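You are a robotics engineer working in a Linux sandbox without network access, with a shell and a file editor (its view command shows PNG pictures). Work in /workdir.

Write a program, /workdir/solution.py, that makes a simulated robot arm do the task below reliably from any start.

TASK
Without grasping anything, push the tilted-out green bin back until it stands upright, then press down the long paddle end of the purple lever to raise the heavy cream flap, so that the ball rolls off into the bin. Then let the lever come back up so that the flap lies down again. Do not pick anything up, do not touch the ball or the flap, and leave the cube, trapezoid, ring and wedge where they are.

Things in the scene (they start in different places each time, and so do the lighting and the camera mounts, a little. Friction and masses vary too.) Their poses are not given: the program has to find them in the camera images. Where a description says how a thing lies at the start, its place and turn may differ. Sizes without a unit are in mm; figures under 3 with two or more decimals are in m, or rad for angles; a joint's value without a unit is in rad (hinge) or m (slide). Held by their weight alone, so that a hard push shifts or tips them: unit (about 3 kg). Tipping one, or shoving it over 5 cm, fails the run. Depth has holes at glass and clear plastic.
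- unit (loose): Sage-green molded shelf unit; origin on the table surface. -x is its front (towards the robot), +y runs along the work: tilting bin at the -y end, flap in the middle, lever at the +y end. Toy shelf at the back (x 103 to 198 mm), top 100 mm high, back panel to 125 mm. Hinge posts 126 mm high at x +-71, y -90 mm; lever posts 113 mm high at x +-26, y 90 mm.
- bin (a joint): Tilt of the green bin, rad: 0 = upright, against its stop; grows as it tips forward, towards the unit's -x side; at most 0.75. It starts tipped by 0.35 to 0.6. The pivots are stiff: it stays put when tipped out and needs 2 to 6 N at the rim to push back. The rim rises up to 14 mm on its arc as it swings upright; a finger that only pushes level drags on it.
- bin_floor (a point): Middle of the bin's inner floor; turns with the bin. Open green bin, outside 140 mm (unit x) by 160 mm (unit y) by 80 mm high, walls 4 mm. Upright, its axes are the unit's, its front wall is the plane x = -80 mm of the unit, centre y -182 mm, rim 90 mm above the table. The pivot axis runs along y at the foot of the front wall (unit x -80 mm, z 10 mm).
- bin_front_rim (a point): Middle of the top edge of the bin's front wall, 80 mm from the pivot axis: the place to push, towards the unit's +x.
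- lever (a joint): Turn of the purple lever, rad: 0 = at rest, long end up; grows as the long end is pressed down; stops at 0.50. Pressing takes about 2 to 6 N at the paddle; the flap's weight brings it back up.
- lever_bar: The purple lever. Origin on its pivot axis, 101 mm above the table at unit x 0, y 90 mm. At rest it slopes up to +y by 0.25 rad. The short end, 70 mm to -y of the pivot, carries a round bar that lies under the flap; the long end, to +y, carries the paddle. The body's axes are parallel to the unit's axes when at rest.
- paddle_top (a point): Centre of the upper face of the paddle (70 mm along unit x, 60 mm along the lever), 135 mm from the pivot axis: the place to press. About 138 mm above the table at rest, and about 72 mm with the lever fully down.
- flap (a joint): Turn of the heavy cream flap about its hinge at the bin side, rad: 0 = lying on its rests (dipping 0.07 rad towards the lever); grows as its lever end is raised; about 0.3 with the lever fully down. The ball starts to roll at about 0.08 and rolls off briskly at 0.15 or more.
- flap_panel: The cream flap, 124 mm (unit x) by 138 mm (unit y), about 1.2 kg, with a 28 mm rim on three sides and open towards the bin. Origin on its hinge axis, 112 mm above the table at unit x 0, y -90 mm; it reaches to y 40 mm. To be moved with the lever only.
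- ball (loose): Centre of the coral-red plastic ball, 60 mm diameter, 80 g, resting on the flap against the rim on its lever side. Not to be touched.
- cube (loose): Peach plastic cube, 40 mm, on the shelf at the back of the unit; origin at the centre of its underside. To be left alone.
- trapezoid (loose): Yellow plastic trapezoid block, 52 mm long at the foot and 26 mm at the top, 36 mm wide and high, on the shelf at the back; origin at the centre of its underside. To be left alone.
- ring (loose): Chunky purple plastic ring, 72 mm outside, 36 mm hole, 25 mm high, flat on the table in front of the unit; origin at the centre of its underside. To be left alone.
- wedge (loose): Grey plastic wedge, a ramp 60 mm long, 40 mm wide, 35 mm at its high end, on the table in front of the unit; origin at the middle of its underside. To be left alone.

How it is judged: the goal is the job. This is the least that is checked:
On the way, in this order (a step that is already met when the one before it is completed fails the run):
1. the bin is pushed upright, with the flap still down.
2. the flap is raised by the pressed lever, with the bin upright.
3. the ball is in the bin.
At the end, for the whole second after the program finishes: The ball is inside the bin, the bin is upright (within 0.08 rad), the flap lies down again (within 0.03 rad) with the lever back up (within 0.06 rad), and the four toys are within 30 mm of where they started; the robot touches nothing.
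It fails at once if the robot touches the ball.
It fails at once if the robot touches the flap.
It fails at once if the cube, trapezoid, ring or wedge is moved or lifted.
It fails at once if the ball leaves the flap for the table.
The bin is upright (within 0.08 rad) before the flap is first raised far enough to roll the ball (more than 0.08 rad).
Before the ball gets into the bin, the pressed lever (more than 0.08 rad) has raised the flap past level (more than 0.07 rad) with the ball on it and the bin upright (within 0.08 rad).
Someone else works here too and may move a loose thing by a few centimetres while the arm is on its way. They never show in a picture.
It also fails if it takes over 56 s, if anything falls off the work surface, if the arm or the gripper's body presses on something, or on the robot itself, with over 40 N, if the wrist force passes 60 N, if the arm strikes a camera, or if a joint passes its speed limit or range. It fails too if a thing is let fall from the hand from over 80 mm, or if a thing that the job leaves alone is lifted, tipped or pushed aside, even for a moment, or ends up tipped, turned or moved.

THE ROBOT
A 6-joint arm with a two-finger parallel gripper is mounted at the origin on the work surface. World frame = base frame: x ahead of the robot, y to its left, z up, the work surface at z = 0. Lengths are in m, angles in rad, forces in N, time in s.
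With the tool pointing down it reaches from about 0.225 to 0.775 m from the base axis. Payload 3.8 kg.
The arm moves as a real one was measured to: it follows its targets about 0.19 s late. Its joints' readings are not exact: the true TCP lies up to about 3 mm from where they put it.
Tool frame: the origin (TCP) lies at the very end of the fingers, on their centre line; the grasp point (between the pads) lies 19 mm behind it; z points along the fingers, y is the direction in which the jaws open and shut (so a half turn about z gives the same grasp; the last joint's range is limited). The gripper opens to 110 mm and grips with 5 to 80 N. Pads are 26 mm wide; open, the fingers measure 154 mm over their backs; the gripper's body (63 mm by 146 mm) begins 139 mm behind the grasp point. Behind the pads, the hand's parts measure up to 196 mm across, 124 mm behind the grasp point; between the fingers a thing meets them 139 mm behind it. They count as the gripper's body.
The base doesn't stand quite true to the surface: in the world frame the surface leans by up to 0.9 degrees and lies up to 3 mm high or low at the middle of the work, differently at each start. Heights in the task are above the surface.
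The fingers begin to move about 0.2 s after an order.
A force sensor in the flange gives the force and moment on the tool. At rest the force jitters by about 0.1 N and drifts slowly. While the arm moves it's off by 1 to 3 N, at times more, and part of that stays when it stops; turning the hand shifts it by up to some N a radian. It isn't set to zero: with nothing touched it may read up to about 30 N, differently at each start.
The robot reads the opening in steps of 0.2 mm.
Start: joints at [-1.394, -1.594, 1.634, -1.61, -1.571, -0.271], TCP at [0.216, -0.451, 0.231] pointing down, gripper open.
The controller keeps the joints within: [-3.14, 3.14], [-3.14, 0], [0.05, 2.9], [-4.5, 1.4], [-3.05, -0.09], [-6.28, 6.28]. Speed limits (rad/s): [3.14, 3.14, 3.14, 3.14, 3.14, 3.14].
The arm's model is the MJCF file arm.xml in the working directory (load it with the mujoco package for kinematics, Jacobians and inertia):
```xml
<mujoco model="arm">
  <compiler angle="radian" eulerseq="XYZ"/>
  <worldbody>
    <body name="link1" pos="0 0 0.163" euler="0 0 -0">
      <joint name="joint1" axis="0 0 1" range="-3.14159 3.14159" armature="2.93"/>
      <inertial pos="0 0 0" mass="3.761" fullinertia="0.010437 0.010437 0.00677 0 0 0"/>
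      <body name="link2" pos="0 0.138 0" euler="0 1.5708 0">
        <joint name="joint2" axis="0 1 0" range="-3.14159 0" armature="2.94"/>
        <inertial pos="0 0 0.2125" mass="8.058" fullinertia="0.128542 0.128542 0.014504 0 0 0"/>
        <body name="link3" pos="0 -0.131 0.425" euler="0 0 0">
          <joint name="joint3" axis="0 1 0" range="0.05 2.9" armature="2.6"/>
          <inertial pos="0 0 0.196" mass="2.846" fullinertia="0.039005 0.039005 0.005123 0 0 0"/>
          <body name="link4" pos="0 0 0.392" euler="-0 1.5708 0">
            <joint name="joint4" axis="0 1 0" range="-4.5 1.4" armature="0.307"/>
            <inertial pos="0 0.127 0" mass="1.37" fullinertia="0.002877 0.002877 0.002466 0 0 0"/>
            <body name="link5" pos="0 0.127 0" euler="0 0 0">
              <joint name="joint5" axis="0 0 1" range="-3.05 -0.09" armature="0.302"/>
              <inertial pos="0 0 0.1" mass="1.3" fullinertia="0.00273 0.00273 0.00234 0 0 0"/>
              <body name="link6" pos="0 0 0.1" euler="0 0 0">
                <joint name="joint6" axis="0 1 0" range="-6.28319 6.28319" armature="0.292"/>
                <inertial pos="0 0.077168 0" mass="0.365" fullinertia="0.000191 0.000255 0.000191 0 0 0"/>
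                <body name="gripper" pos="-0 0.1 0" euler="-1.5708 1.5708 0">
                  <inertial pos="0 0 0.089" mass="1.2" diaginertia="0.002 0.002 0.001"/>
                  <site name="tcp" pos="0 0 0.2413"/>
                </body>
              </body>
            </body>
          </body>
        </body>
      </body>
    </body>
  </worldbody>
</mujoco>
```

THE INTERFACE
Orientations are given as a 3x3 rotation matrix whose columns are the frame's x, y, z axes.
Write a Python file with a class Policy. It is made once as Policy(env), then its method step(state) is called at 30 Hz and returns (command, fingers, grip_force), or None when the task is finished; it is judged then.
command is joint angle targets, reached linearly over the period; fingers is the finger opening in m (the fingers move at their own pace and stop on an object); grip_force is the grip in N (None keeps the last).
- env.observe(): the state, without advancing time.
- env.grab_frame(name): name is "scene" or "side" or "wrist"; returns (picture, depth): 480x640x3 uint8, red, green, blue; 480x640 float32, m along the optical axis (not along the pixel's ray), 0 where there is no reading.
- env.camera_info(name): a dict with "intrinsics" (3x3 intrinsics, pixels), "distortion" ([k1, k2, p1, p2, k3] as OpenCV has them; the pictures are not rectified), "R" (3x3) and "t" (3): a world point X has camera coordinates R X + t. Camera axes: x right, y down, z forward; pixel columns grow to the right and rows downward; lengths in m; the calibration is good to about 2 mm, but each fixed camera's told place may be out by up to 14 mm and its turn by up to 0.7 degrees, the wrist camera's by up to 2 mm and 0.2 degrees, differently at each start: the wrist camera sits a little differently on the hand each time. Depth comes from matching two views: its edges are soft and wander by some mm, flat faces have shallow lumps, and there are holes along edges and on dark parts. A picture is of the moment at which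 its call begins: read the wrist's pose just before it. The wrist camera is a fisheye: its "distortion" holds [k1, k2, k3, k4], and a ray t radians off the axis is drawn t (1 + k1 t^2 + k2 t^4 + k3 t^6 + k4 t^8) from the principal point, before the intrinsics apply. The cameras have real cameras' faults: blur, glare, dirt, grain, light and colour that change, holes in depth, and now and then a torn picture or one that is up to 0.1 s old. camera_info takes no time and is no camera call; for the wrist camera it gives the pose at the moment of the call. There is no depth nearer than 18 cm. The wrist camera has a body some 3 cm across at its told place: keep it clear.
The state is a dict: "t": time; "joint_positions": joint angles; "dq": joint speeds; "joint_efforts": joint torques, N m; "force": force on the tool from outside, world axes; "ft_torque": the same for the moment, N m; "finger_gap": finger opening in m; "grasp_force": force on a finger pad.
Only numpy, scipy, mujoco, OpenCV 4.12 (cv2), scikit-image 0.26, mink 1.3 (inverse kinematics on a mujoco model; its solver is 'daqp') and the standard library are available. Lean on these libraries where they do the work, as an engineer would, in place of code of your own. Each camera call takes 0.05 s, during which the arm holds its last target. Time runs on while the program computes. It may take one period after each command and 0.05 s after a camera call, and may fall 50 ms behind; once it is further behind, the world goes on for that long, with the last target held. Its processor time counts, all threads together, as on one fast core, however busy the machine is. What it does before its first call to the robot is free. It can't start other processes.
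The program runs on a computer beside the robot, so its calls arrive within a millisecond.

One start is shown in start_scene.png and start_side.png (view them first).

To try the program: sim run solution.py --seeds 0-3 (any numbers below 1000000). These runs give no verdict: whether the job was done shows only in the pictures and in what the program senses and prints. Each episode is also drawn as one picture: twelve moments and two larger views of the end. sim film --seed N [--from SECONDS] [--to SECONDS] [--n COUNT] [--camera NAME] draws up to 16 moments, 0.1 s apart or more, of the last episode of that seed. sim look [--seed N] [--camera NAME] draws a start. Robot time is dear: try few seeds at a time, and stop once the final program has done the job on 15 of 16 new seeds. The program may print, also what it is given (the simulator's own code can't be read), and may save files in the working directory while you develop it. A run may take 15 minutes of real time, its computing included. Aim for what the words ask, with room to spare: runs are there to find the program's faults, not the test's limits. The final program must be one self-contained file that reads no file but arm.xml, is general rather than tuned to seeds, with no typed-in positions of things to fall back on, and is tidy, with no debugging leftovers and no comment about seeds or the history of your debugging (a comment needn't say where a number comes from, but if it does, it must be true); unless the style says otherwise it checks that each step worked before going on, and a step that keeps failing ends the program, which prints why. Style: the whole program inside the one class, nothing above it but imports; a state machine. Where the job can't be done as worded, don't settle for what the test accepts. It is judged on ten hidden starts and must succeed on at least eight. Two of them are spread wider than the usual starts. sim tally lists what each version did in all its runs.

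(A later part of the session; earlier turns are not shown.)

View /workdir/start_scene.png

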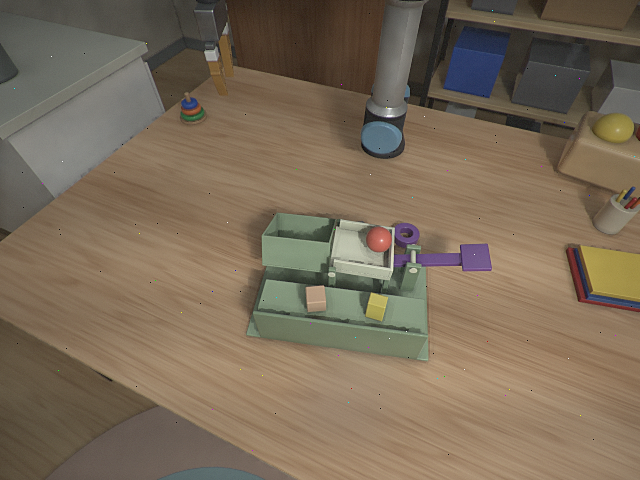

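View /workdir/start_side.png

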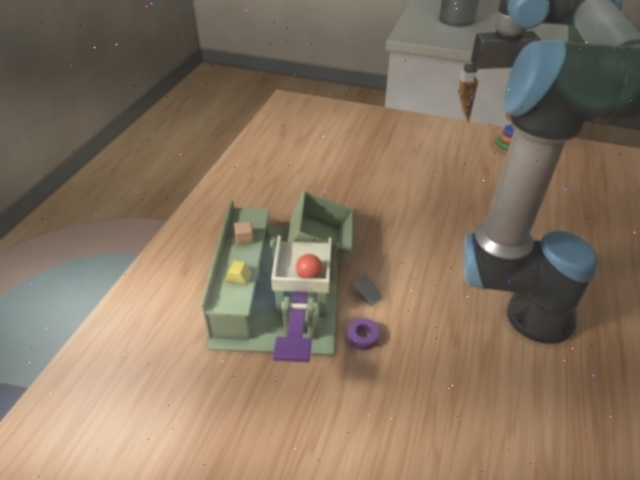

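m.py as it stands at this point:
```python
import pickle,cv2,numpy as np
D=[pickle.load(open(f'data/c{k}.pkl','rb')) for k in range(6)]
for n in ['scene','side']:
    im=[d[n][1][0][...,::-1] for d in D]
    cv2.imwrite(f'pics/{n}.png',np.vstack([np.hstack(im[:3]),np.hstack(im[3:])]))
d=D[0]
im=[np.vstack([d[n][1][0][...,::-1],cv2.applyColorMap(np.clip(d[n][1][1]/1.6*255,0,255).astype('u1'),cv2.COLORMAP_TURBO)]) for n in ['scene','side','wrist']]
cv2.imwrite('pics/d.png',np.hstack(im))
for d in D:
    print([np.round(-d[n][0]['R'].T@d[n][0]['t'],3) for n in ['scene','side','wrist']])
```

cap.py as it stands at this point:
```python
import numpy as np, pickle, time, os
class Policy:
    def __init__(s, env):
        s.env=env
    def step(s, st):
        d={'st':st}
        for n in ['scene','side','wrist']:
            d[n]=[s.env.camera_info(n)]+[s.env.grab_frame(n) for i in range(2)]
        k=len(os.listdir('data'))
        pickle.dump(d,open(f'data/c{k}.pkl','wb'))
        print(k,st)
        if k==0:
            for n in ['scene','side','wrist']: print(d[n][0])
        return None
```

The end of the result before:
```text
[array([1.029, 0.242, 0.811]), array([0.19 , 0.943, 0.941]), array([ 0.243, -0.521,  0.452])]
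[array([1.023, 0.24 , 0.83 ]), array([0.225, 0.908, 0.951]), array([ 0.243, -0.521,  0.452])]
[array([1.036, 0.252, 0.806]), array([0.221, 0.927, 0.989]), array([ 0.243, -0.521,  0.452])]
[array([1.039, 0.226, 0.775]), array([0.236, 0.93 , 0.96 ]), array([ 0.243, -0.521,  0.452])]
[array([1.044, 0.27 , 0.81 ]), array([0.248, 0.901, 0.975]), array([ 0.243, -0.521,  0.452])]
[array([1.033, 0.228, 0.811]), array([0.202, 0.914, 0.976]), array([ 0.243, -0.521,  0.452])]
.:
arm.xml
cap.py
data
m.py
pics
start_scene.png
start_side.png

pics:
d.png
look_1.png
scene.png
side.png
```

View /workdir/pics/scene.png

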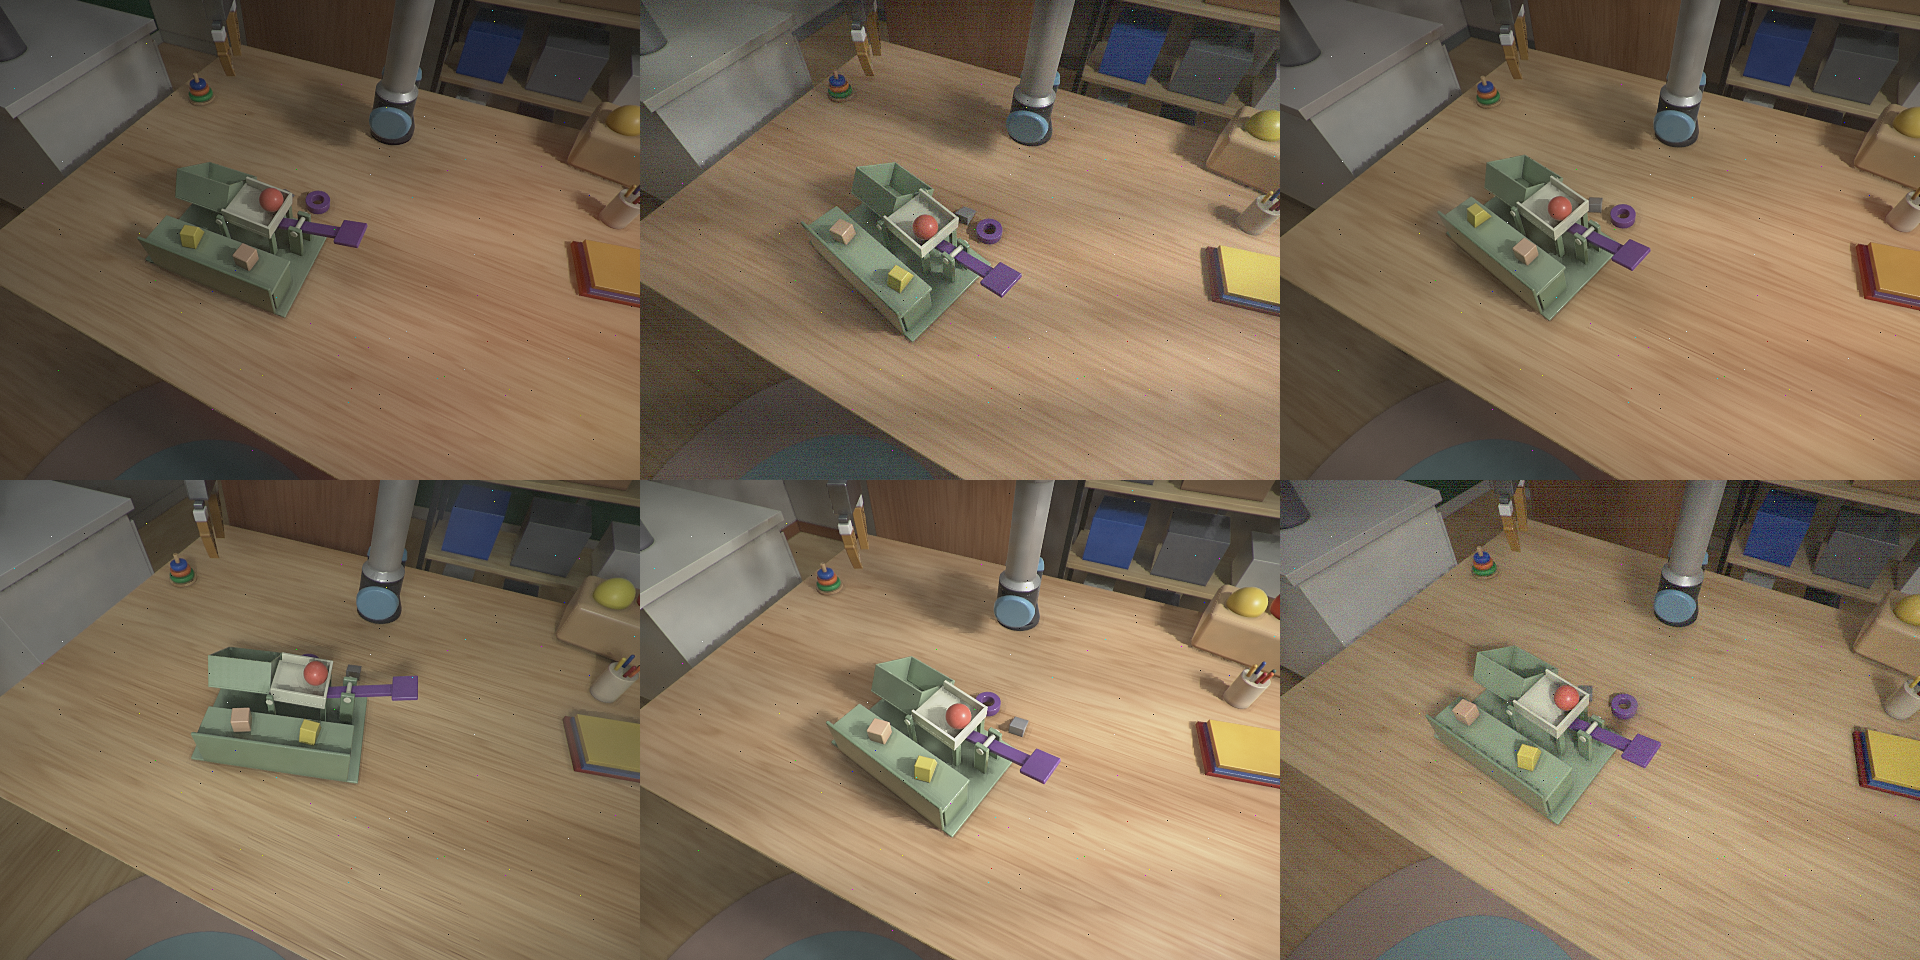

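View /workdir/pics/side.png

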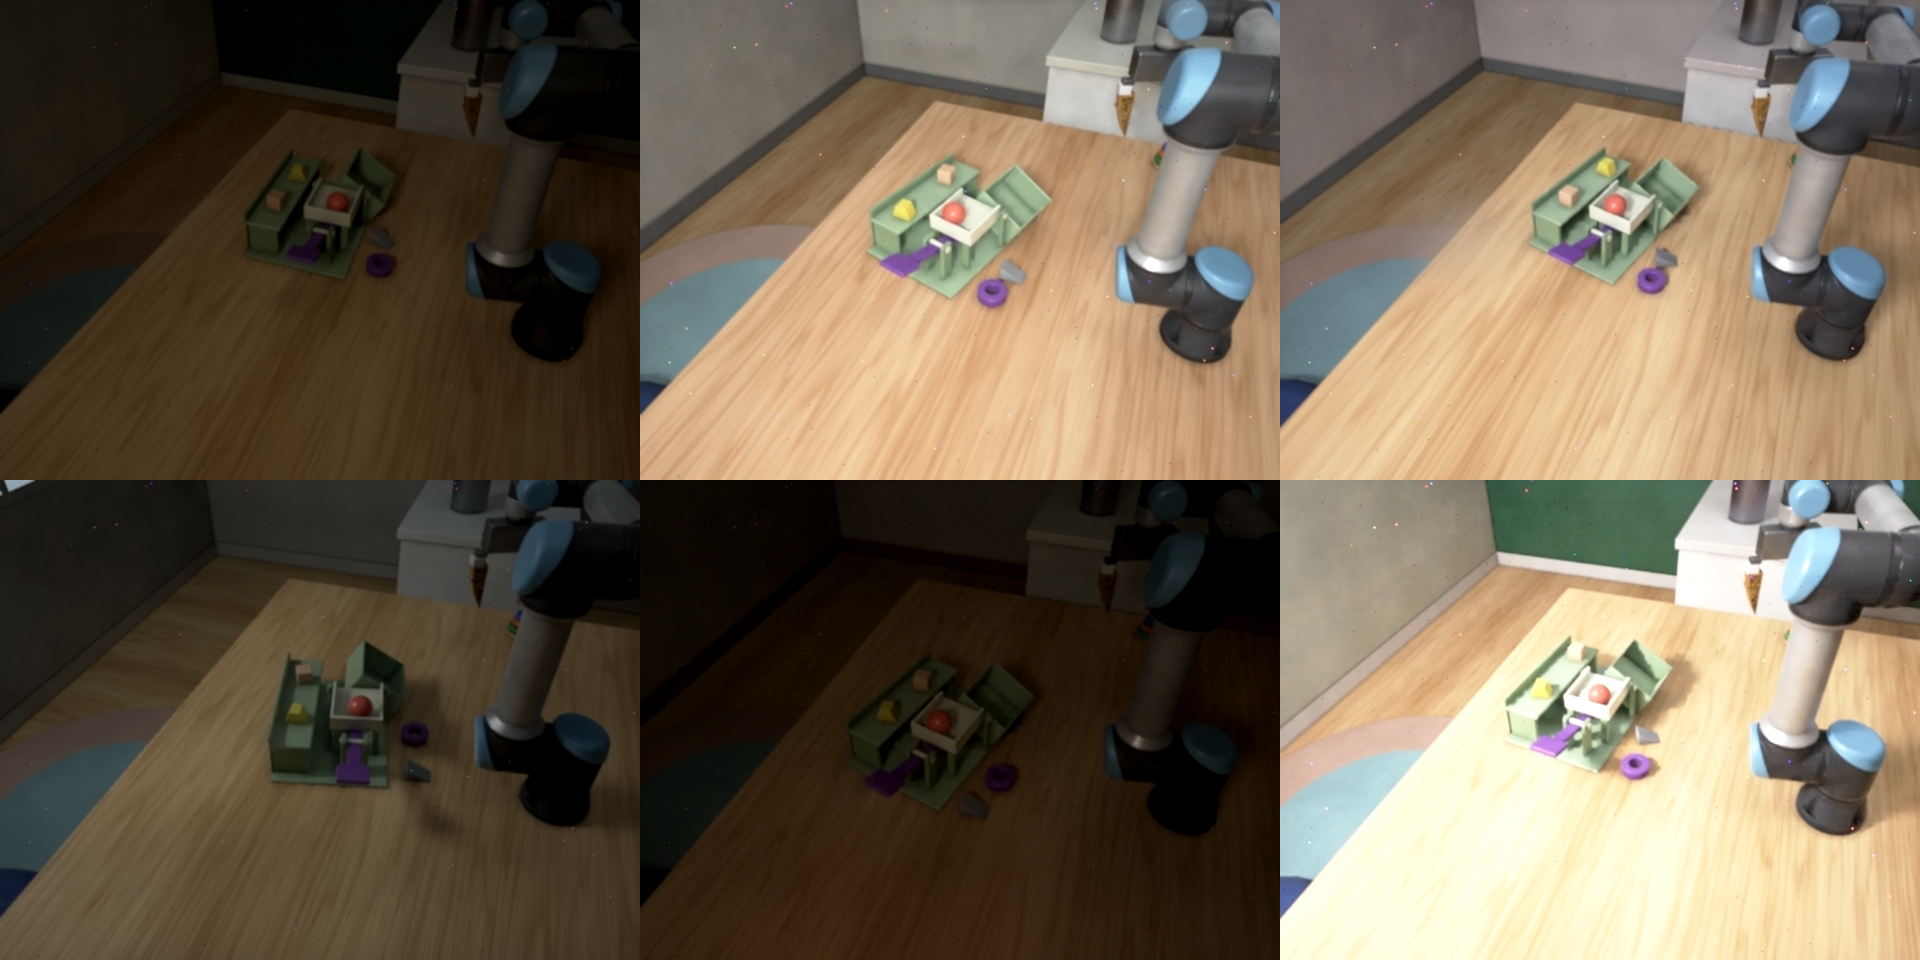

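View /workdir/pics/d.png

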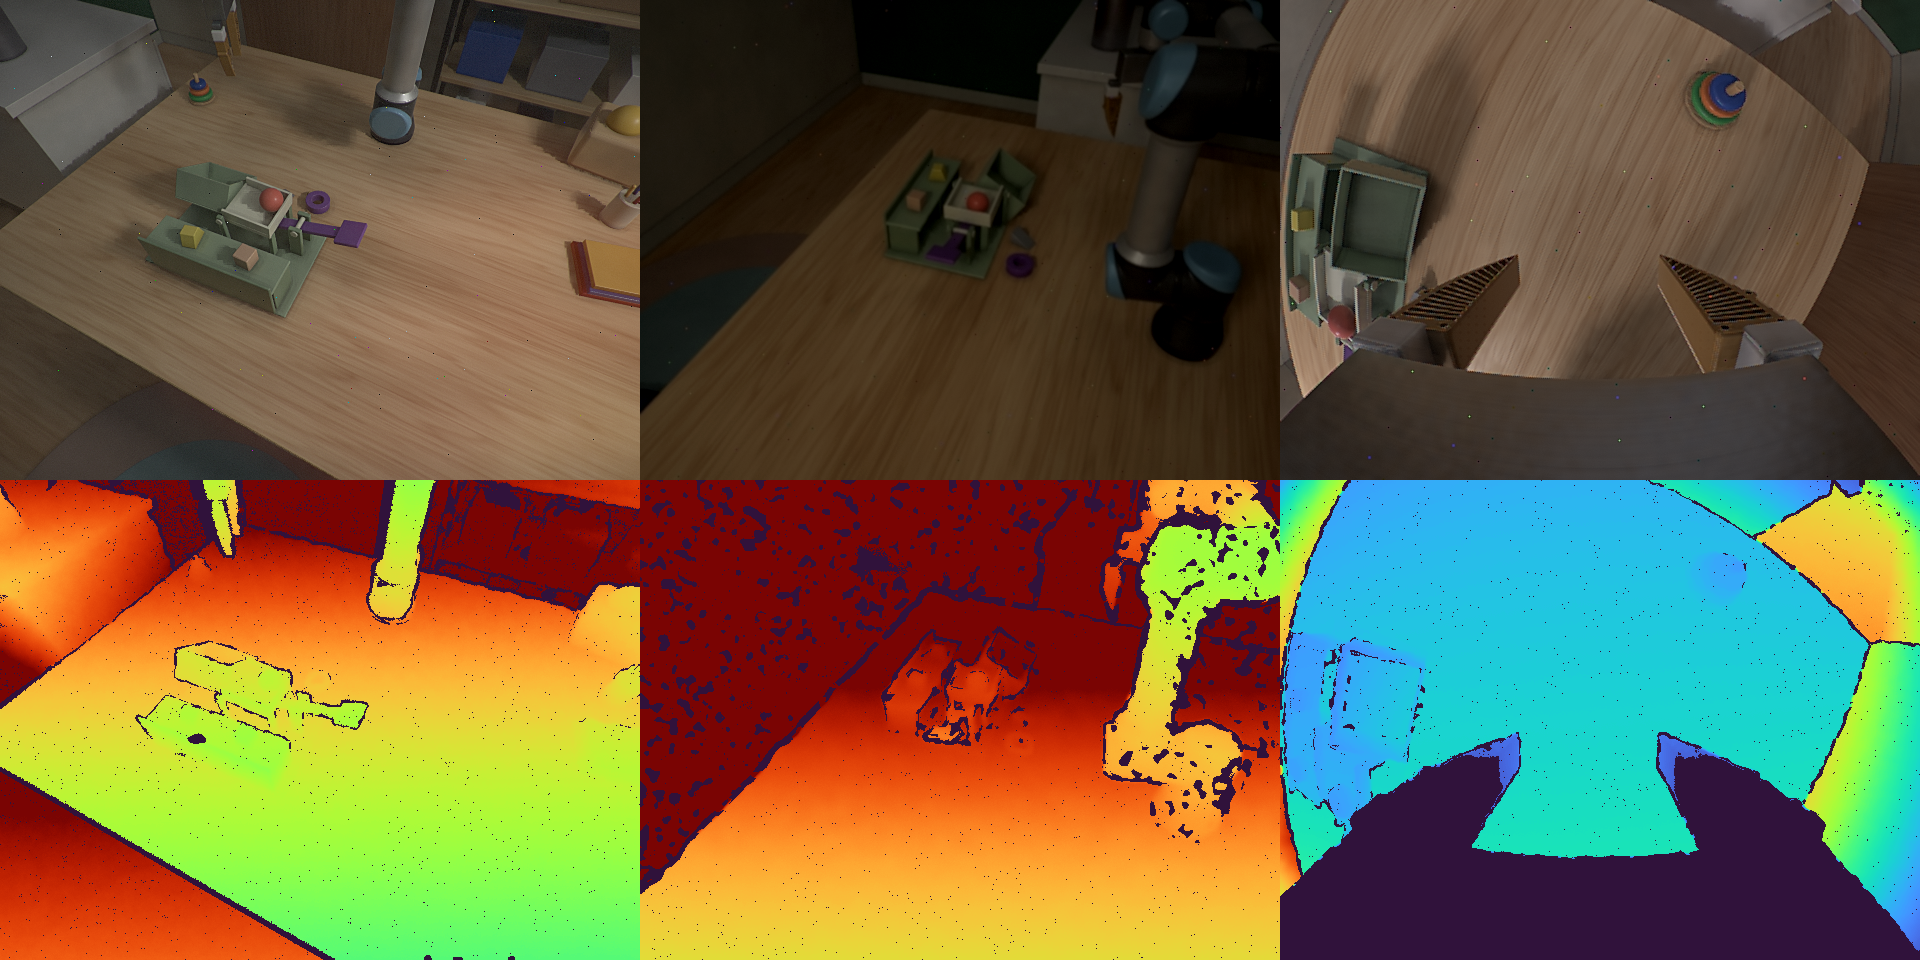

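```bash
cd /workdir; cat > lib.py <<'E'
import pickle,cv2,numpy as np
def rays(info,fish):
    u,v=np.meshgrid(np.arange(640.),np.arange(480.))
    p=np.stack([u,v],-1).reshape(-1,1,2)
    K=np.array(info['intrinsics']);D=np.array(info['distortion'])
    r=cv2.fisheye.undistortPoints(p,K,D) if fish else cv2.undistortPoints(p,K,D)
    return np.concatenate([r.reshape(480,640,2),np.ones((480,640,1))],-1)
def cloud(info,fr,fish):
    P=rays(info,fish)*fr[1][...,None]
    P=(P-info['t'])@info['R']
    m=fr[1]>0
    return P[m],fr[0][m]
def top(P,C,x0=0.1,x1=0.95,y0=-0.55,y1=0.4,res=0.0015,r=1):
    W=int((y1-y0)/res);H=int((x1-x0)/res)
    m=(P[:,0]>x0)&(P[:,0]<x1)&(P[:,1]>y0)&(P[:,1]<y1)&(P[:,2]<0.22)&(P[:,2]>-.03)
    P=P[m];C=C[m];o=np.argsort(P[:,2]);P=P[o];C=C[o]
    i=np.minimum(((P[:,0]-x0)/res).astype(int),H-1);j=np.minimum(((P[:,1]-y0)/res).astype(int),W-1)
    a=np.zeros((H,W,3),'u1');a[i,j]=C[:,::-1]
    z=np.zeros((H,W),'u1');z[i,j]=np.clip((P[:,2]+.02)/.2*255,1,255)
    return a,cv2.applyColorMap(z,cv2.COLORMAP_TURBO)
E
cat > m.py <<'E'
from lib import *
D=[pickle.load(open(f'data/c{k}.pkl','rb')) for k in range(6)]
rows=[]
for d in D[:3]:
    rows.append(np.vstack([cv2.dilate(x,np.ones((2,2))) for x in top(*cloud(d['scene'][0],d['scene'][1],False))]))
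cv2.imwrite('pics/d.png',np.hstack(rows))
import mujoco
m=mujoco.MjModel.from_xml_path('arm.xml');dd=mujoco.MjData(m);dd.qpos[:]=D[0]['st']['joint_positions'];mujoco.mj_forward(m,dd)
R=dd.site_xmat[0].reshape(3,3);p=dd.site_xpos[0];w=D[0]['wrist'][0]
print(R.round(3),p,R.T@(-w['R'].T@w['t']-p),(R.T@w['R'].T).round(3))
E
python m.py
```

View /workdir/pics/d.png

```text
[[-0.433  0.901  0.   ]
 [ 0.901  0.433  0.   ]
 [ 0.     0.    -1.   ]] [ 0.21652618 -0.45068959  0.23109827] [-0.07513601 -0.00664607 -0.22125032] [[-0.001  0.975  0.221]
 [-1.    -0.001 -0.001]
 [-0.001 -0.221  0.975]]
```

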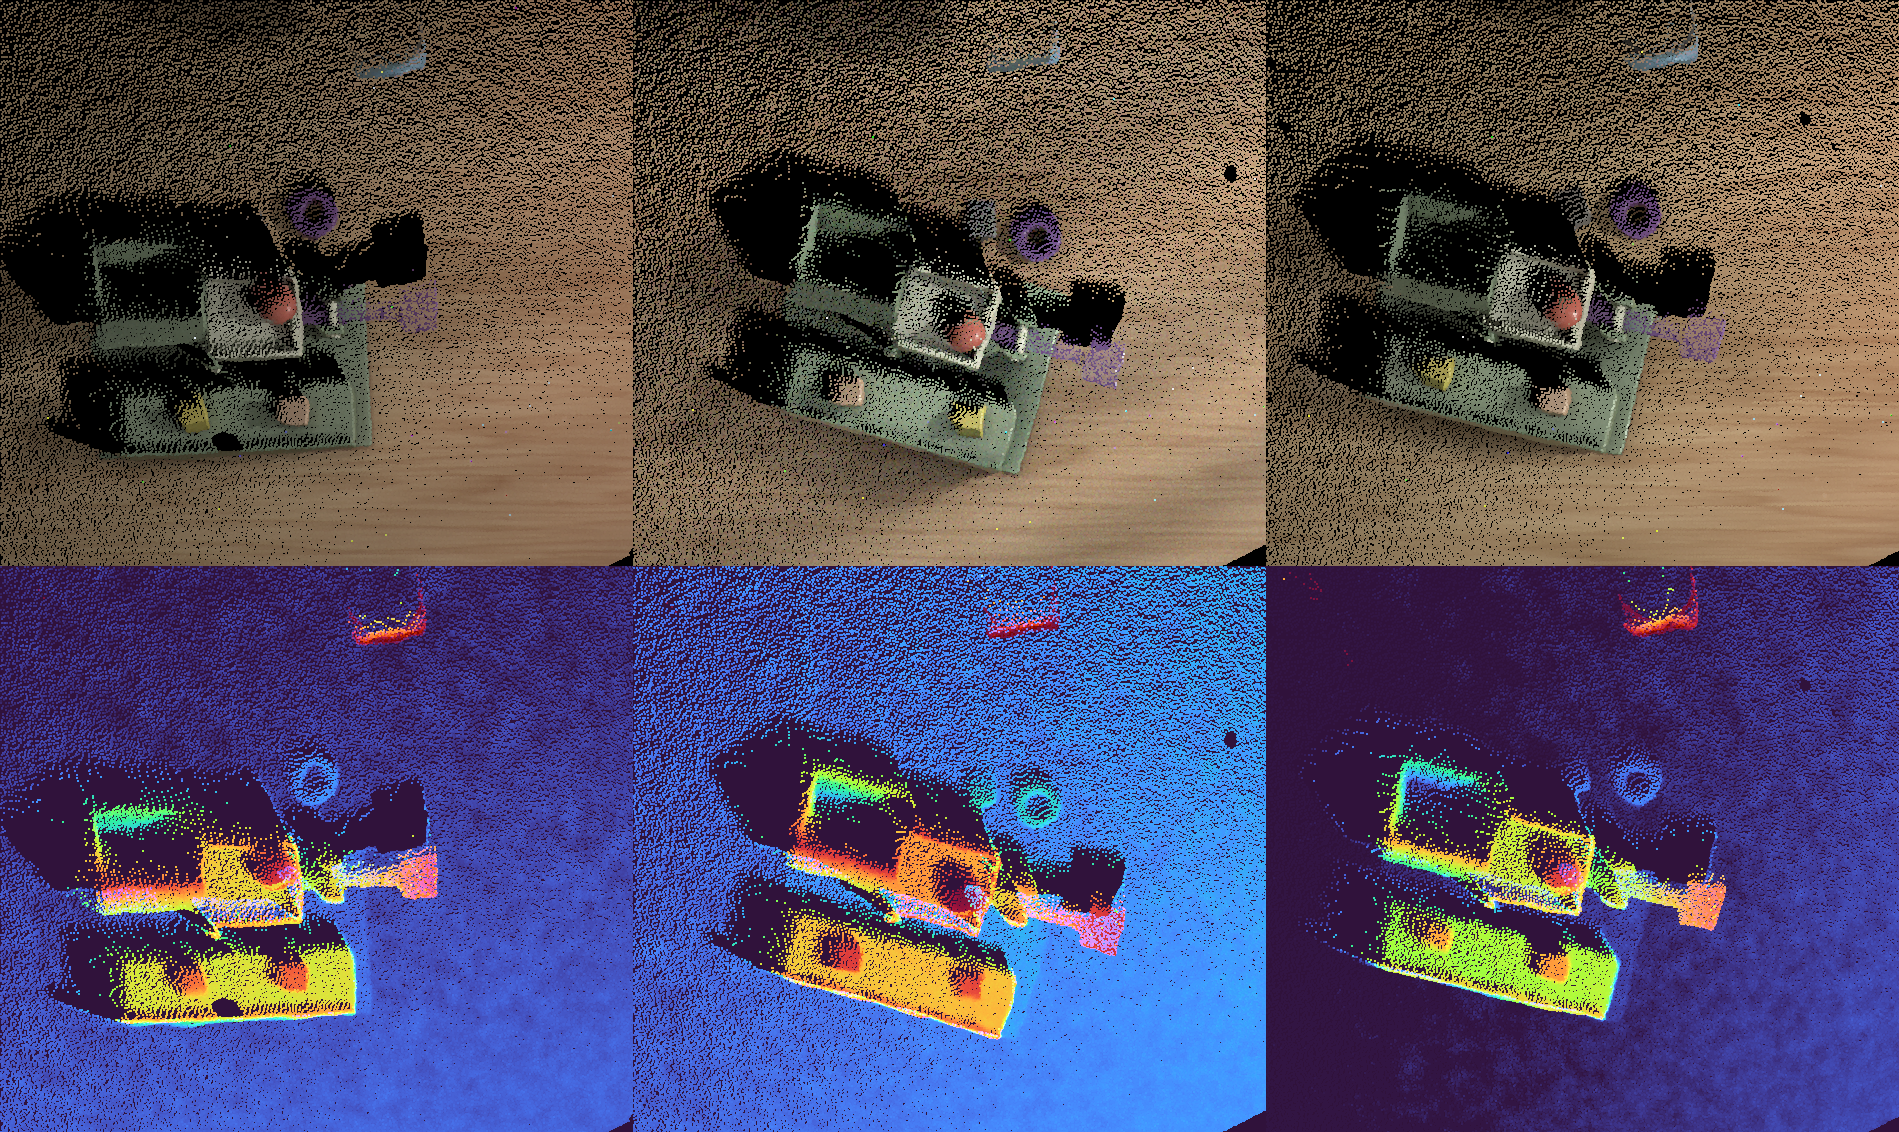

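```bash
cd /workdir; cat > cap.py <<'E'
import numpy as np, pickle, os, mujoco
from scipy.spatial.transform import Rotation as Rot
class Policy:
    def __init__(s, env):
        s.env=env; s.m=mujoco.MjModel.from_xml_path('arm.xml'); s.d=mujoco.MjData(s.m); s.g=None; s.log=[]; s.fr=[]
    def ik(s,p,R,q):
        q=q.copy()
        for i in range(60):
            s.d.qpos[:]=q; mujoco.mj_forward(s.m,s.d)
            e=np.r_[p-s.d.site_xpos[0],Rot.from_matrix(R@s.d.site_xmat[0].reshape(3,3).T).as_rotvec()]
            J=np.zeros((6,6)); mujoco.mj_jacSite(s.m,s.d,J[:3],J[3:],0)
            q+=np.clip(np.linalg.solve(J,e),-.2,.2)
        return q
    def run(s):
        q=s.st['joint_positions'].copy()
        s.fr.append((s.env.camera_info('scene'),s.env.grab_frame('scene'),s.st))
        R=np.diag([-1.,1,-1])
        for p,T in [((.5,-.15,.28),2.5),((.45,-.3,.21),1.5),((.57,.1,.21),2)]:
            q1=s.ik(np.array(p),R,q); n=int(T*30)
            for i in range(n+25):
                u=min(1,(i+1)/n); u=u**3*(10-15*u+6*u*u)
                yield q+(q1-q)*u
            q=q1
            for k in range(2): s.fr.append((s.env.camera_info('wrist'),s.env.grab_frame('wrist'),s.st))
        s.fr.append((s.env.camera_info('scene'),s.env.grab_frame('scene'),s.st))
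        pickle.dump((s.fr,s.log),open(f'data/w{os.getpid()}_{int(abs(s.log[0][0]["force"][0])*1000)}.pkl','wb'))
    def step(s, st):
        s.st=st
        if s.g is None: s.g=s.run()
        q=next(s.g,None)
        if q is None: return None
        s.log.append((st,q))
        return q,0.0,10
E
sim run cap.py --seeds 0-2 --film; ls data pics
cat > m.py <<'E'
from lib import *
import glob
D=[pickle.load(open(f,'rb')) for f in sorted(glob.glob('data/w*'))]
cv2.imwrite('pics/d.png',np.vstack([np.hstack([d[0][i][1][0][...,::-1] for i in (1,3,5,7)]) for d in D]))
E
python m.py
```

View /workdir/pics/d.png

```text
seed 0: ran (10.2 s)
  peaks (forces smoothed over 0.04 s; joint_speed as a share of its limit): {'wrist_N': 0.95, 'joint_speed': 0.23}
seed 1: ran (10.2 s)
  peaks (forces smoothed over 0.04 s; joint_speed as a share of its limit): {'wrist_N': 0.95, 'joint_speed': 0.23}
seed 2: ran (10.2 s)
  peaks (forces smoothed over 0.04 s; joint_speed as a share of its limit): {'wrist_N': 0.96, 'joint_speed': 0.23}
seed 0 drawn, picture: /workdir/pics/film_9_0.png
seed 1 drawn, picture: /workdir/pics/film_9_1.png
seed 2 drawn, picture: /workdir/pics/film_9_2.png
3 run
data:
c0.pkl
c1.pkl
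c2.pkl
c3.pkl
c4.pkl
c5.pkl
w2847_3905.pkl
w2848_1072.pkl
w2850_292.pkl

pics:
d.png
film_9_0.png
film_9_1.png
film_9_2.png
look_1.png
scene.png
side.png
```

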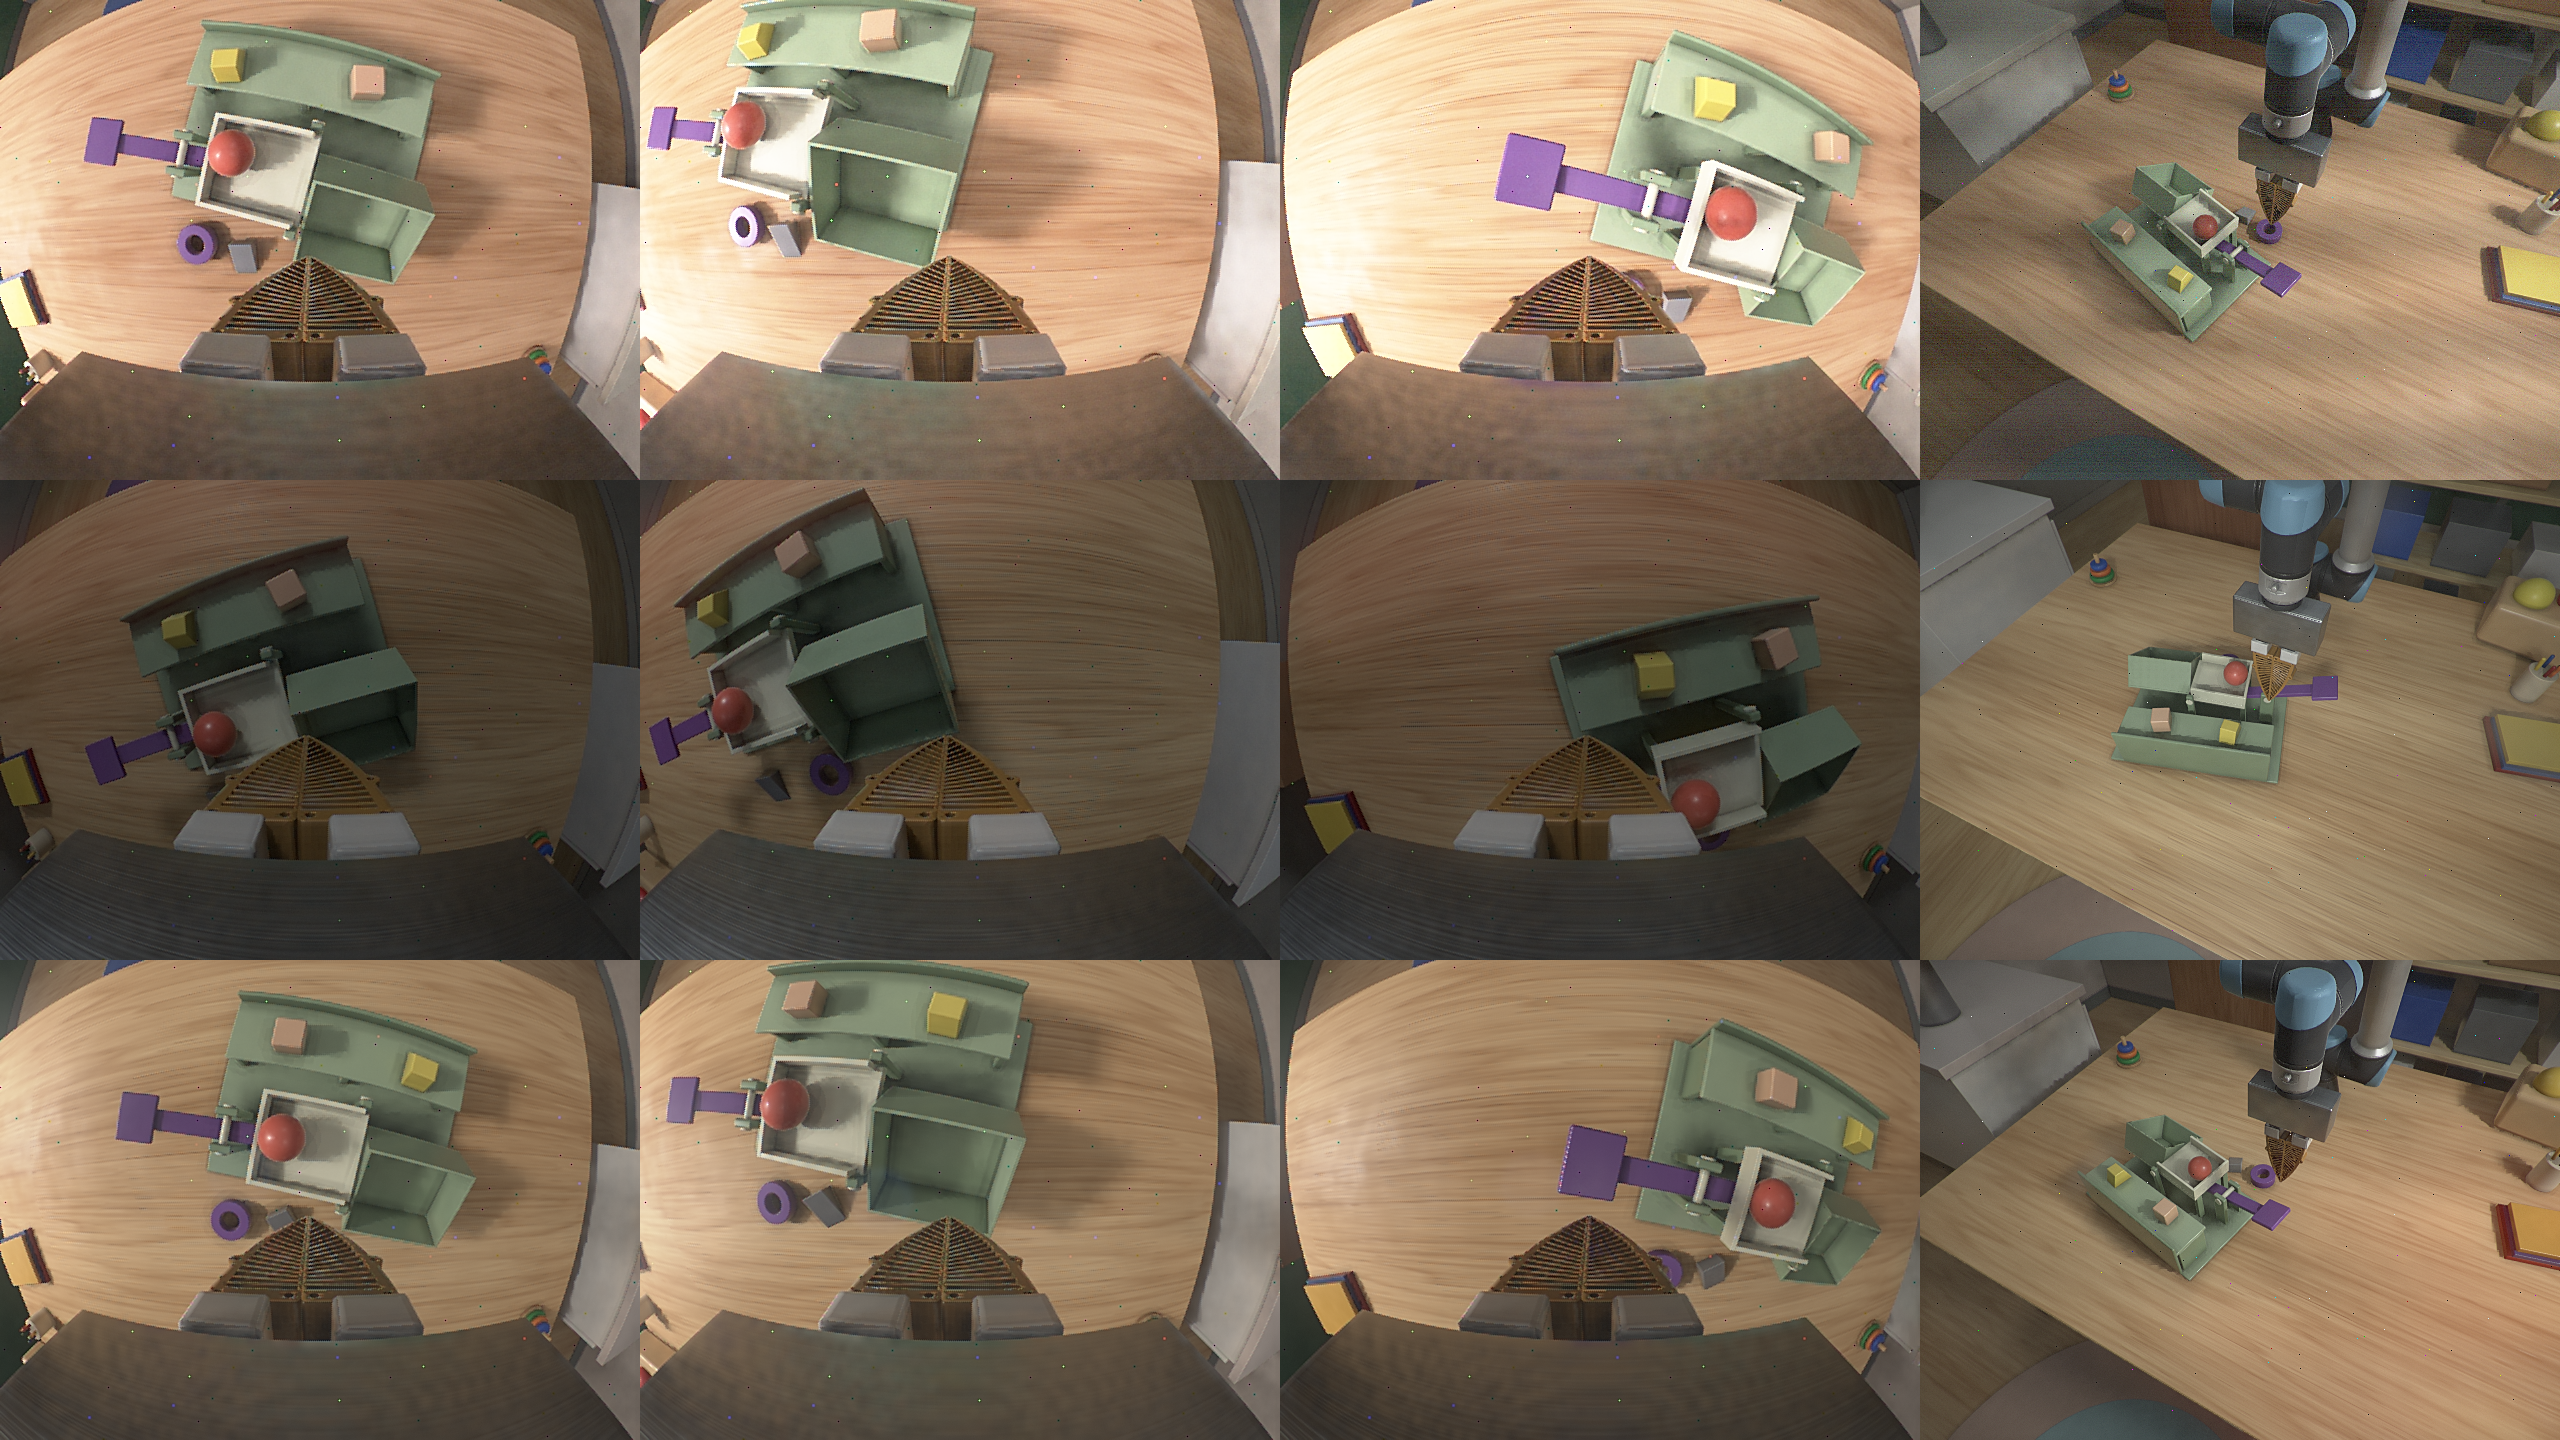

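```bash
cd /workdir; cat > m.py <<'E'
from lib import *
import glob
from scipy.spatial.transform import Rotation as Rot
from scipy.optimize import least_squares
D=[pickle.load(open(f,'rb')) for f in sorted(glob.glob('data/w*'))]
def plane(P):
    Q=P[(abs(P[:,2])<.03)&(P[:,0]>.2)&(P[:,0]<.85)&(abs(P[:,1]+.1)<.45)][::10]
    A=np.c_[Q[:,:2],np.ones(len(Q))];w=np.ones(len(Q),bool)
    for th in (.015,.008,.004,.003,.003):
        c=np.linalg.lstsq(A[w],Q[w,2],rcond=None)[0];w=abs(A@c-Q[:,2])<th
    return c,np.std((A@c-Q[:,2])[w])
rows=[]
for d in D:
  for i in (0,1,2,3,5):
    P,C=cloud(d[0][i][0],d[0][i][1],i>0)
    c,s=plane(P);print(i,c.round(4),round(s,4),round(c@[.55,-.1,1],4))
for i in (1,3,5):
    P,C=cloud(D[0][0][i][0],D[0][0][i][1],True)
    rows.append(np.vstack([cv2.dilate(x,np.ones((2,2))) for x in top(P,C,.35,.9,-.45,.2,.001)]))
cv2.imwrite('pics/d.png',np.hstack(rows))
L=D[0][1]
t=np.array([l[0]['t'] for l in L]);q=np.array([l[0]['joint_positions'] for l in L]);c=np.array([l[1] for l in L]);F=np.array([l[0]['force'] for l in L])
for k in range(0,len(t),4): print(round(t[k],2),round(c[k,0],4),round(q[k,0],4),(F[k]-F[0]).round(1),round(L[k][0]['finger_gap'],4),round(L[k][0]['grasp_force'],1))
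E
python m.py; python -c "import matplotlib"
```

View /workdir/pics/d.png

```text
0 [-0.0086  0.0168  0.0197] 0.0015 0.0133
1 [-0.0004  0.0124  0.0027] 0.001 0.0012
2 [-0.0002  0.0124  0.0026] 0.001 0.0012
3 [0.0001 0.0121 0.003 ] 0.0009 0.0018
5 [-0.0012  0.0125  0.0021] 0.0009 0.0002
0 [-0.0112  0.0041  0.0032] 0.0015 -0.0033
1 [-0.0126  0.001   0.0062] 0.001 -0.0008
2 [-0.0125  0.001   0.0062] 0.001 -0.0008
3 [-0.0122  0.0008  0.0062] 0.0009 -0.0005
5 [-0.0134  0.0011  0.0061] 0.0009 -0.0014
0 [ 0.0005  0.0202 -0.0141] 0.0015 -0.0158
1 [ 0.0033  0.0101 -0.0052] 0.001 -0.0044
2 [ 0.0032  0.01   -0.0052] 0.001 -0.0044
3 [ 0.0037  0.0098 -0.0054] 0.0009 -0.0043
5 [ 0.0024  0.0103 -0.0046] 0.0009 -0.0043
0.0 -1.3943 -1.3943 [0. 0. 0.] 0.1105 0.0
0.18 -1.3921 -1.3942 [0.1 0.2 0.1] 0.1105 0.0
0.32 -1.3823 -1.3931 [-0.4 -0.4  0.2] 0.0962 0.0
0.45 -1.361 -1.387 [-0.4 -0.3  0.2] 0.0445 0.0
0.58 -1.3265 -1.3721 [-1.7  0.1 -0.9] 0.0041 0.0
0.72 -1.2783 -1.3454 [-1.6 -0.3 -0.3] 0.0005 0.0
0.85 -1.2173 -1.3055 [-1.3 -1.   0. ] 0.0005 0.0
0.98 -1.1458 -1.2526 [-2.2 -0.6 -0.7] 0.0005 0.0
1.12 -1.0667 -1.1881 [-2.9  0.3 -0.3] 0.0005 0.0
1.25 -0.9832 -1.1143 [-3.1 -0.5 -0.1] 0.0005 0.0
1.38 -0.8993 -1.0342 [-2.9  0.5 -0.1] 0.0005 0.0
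1.52 -0.8187 -0.9514 [-3.6  0.  -0.2] 0.0005 0.0
1.65 -0.745 -0.8697 [-4.   0.1  0.5] 0.0005 0.0
1.78 -0.6812 -0.7924 [-6.4 -0.6 -0.3] 0.0005 0.0
1.92 -0.6297 -0.7231 [-4.6 -1.4  0.3] 0.0005 0.0
2.05 -0.5917 -0.6644 [-4.9 -1.6 -0.1] 0.0005 0.0
2.18 -0.5673 -0.6183 [-6.7 -1.4 -0. ] 0.0005 0.0
2.32 -0.5549 -0.5855 [-6.4 -1.4  0.5] 0.0005 0.0
2.45 -0.5512 -0.5653 [-6.6 -1.7 -0.2] 0.0005 0.0
2.58 -0.5511 -0.5556 [-6.2 -2.3 -0.1] 0.0005 0.0
2.72 -0.5511 -0.5523 [-6.6 -2.1 -0.3] 0.0005 0.0
2.85 -0.5511 -0.5514 [-6.9 -2.9 -0.3] 0.0005 0.0
2.98 -0.5511 -0.5512 [-6.6 -2.7 -0. ] 0.0005 0.0
3.12 -0.5511 -0.5511 [-6.4 -3.  -0.3] 0.0005 0.0
3.25 -0.5511 -0.5511 [-6.5 -2.8 -0. ] 0.0005 0.0
3.38 -0.5511 -0.5511 [-6.7 -2.7 -0.4] 0.0005 0.0
3.62 -0.5544 -0.5512 [-6.7 -2.6 -0.1] 0.0005 0.0
3.75 -0.5677 -0.5529 [-6.5 -2.2 -0.5] 0.0005 0.0
3.88 -0.5938 -0.5611 [-6.3 -2.1  0.1] 0.0005 0.0
4.02 -0.6315 -0.58 [-7.  -1.1  0.3] 0.0005 0.0
4.15 -0.6768 -0.6104 [-6.6 -1.9  0.1] 0.0005 0.0
4.28 -0.7244 -0.6503 [-6.4 -2.2 -0.2] 0.0005 0.0
4.42 -0.7683 -0.6954 [-7.  -1.9  0.1] 0.0005 0.0
4.55 -0.8034 -0.7404 [-6.  -1.9 -0.4] 0.0005 0.0
4.68 -0.8262 -0.7799 [-7.2 -3.8  0.4] 0.0005 0.0
4.82 -0.8366 -0.8096 [-6.7 -3.  -0.6] 0.0005 0.0
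4.95 -0.8384 -0.8275 [-6.6 -2.5 -0.5] 0.0005 0.0
5.08 -0.8384 -0.8352 [-6.7 -2.7 -0.1] 0.0005 0.0
5.22 -0.8384 -0.8376 [-6.7 -2.8  0.4] 0.0005 0.0
5.35 -0.8384 -0.8382 [-6.5 -2.1  0.6] 0.0005 0.0
5.48 -0.8384 -0.8383 [-6.6 -2.4  0.1] 0.0005 0.0
5.62 -0.8384 -0.8384 [-6.8 -2.4  0.4] 0.0005 0.0
5.75 -0.8384 -0.8384 [-6.7 -2.5 -0.2] 0.0005 0.0
5.98 -0.8375 -0.8384 [-7.  -2.5  0.1] 0.0005 0.0
6.12 -0.8281 -0.8378 [-6.9 -2.6 -0.1] 0.0005 0.0
6.25 -0.8026 -0.8325 [-7.3 -3.1  0. ] 0.0005 0.0
6.38 -0.7578 -0.8156 [-7.3 -3.5 -0.1] 0.0005 0.0
6.52 -0.6937 -0.7819 [-7.9 -4.  -0.5] 0.0005 0.0
6.65 -0.6134 -0.7297 [-6.6 -3.8 -0.4] 0.0005 0.0
6.78 -0.5217 -0.66 [-7.4 -3.8 -0.1] 0.0005 0.0
6.92 -0.4249 -0.5763 [-7.7 -3.3  0.5] 0.0005 0.0
7.05 -0.3298 -0.484 [-6.3 -3.7  0.6] 0.0005 0.0
7.18 -0.2431 -0.3892 [-6.8 -2.   0.5] 0.0005 0.0
7.32 -0.1703 -0.2987 [-5.9 -2.   0.1] 0.0005 0.0
7.45 -0.1157 -0.2184 [-6.5 -1.3  0. ] 0.0005 0.0
7.58 -0.0807 -0.1534 [-5.7 -1.8 -0.5] 0.0005 0.0
7.72 -0.064 -0.1067 [-6.4 -1.4 -0.3] 0.0005 0.0
7.85 -0.06 -0.0784 [-6.5 -2.   0. ] 0.0005 0.0
7.98 -0.06 -0.0655 [-6.8 -2.5 -0.3] 0.0005 0.0
8.12 -0.06 -0.0615 [-6.8 -2.3  0.1] 0.0005 0.0
8.25 -0.06 -0.0604 [-6.6 -2.8  0.4] 0.0005 0.0
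8.38 -0.06 -0.0601 [-6.8 -2.4  0. ] 0.0005 0.0
8.52 -0.06 -0.06 [-6.8 -2.8 -0.2] 0.0005 0.0
8.65 -0.06 -0.06 [-6.5 -2.9 -0.1] 0.0005 0.0
Traceback (most recent call last):
  File "<string>", line 1, in <module>
    import matplotlib
ModuleNotFoundError: No module named 'matplotlib'
```

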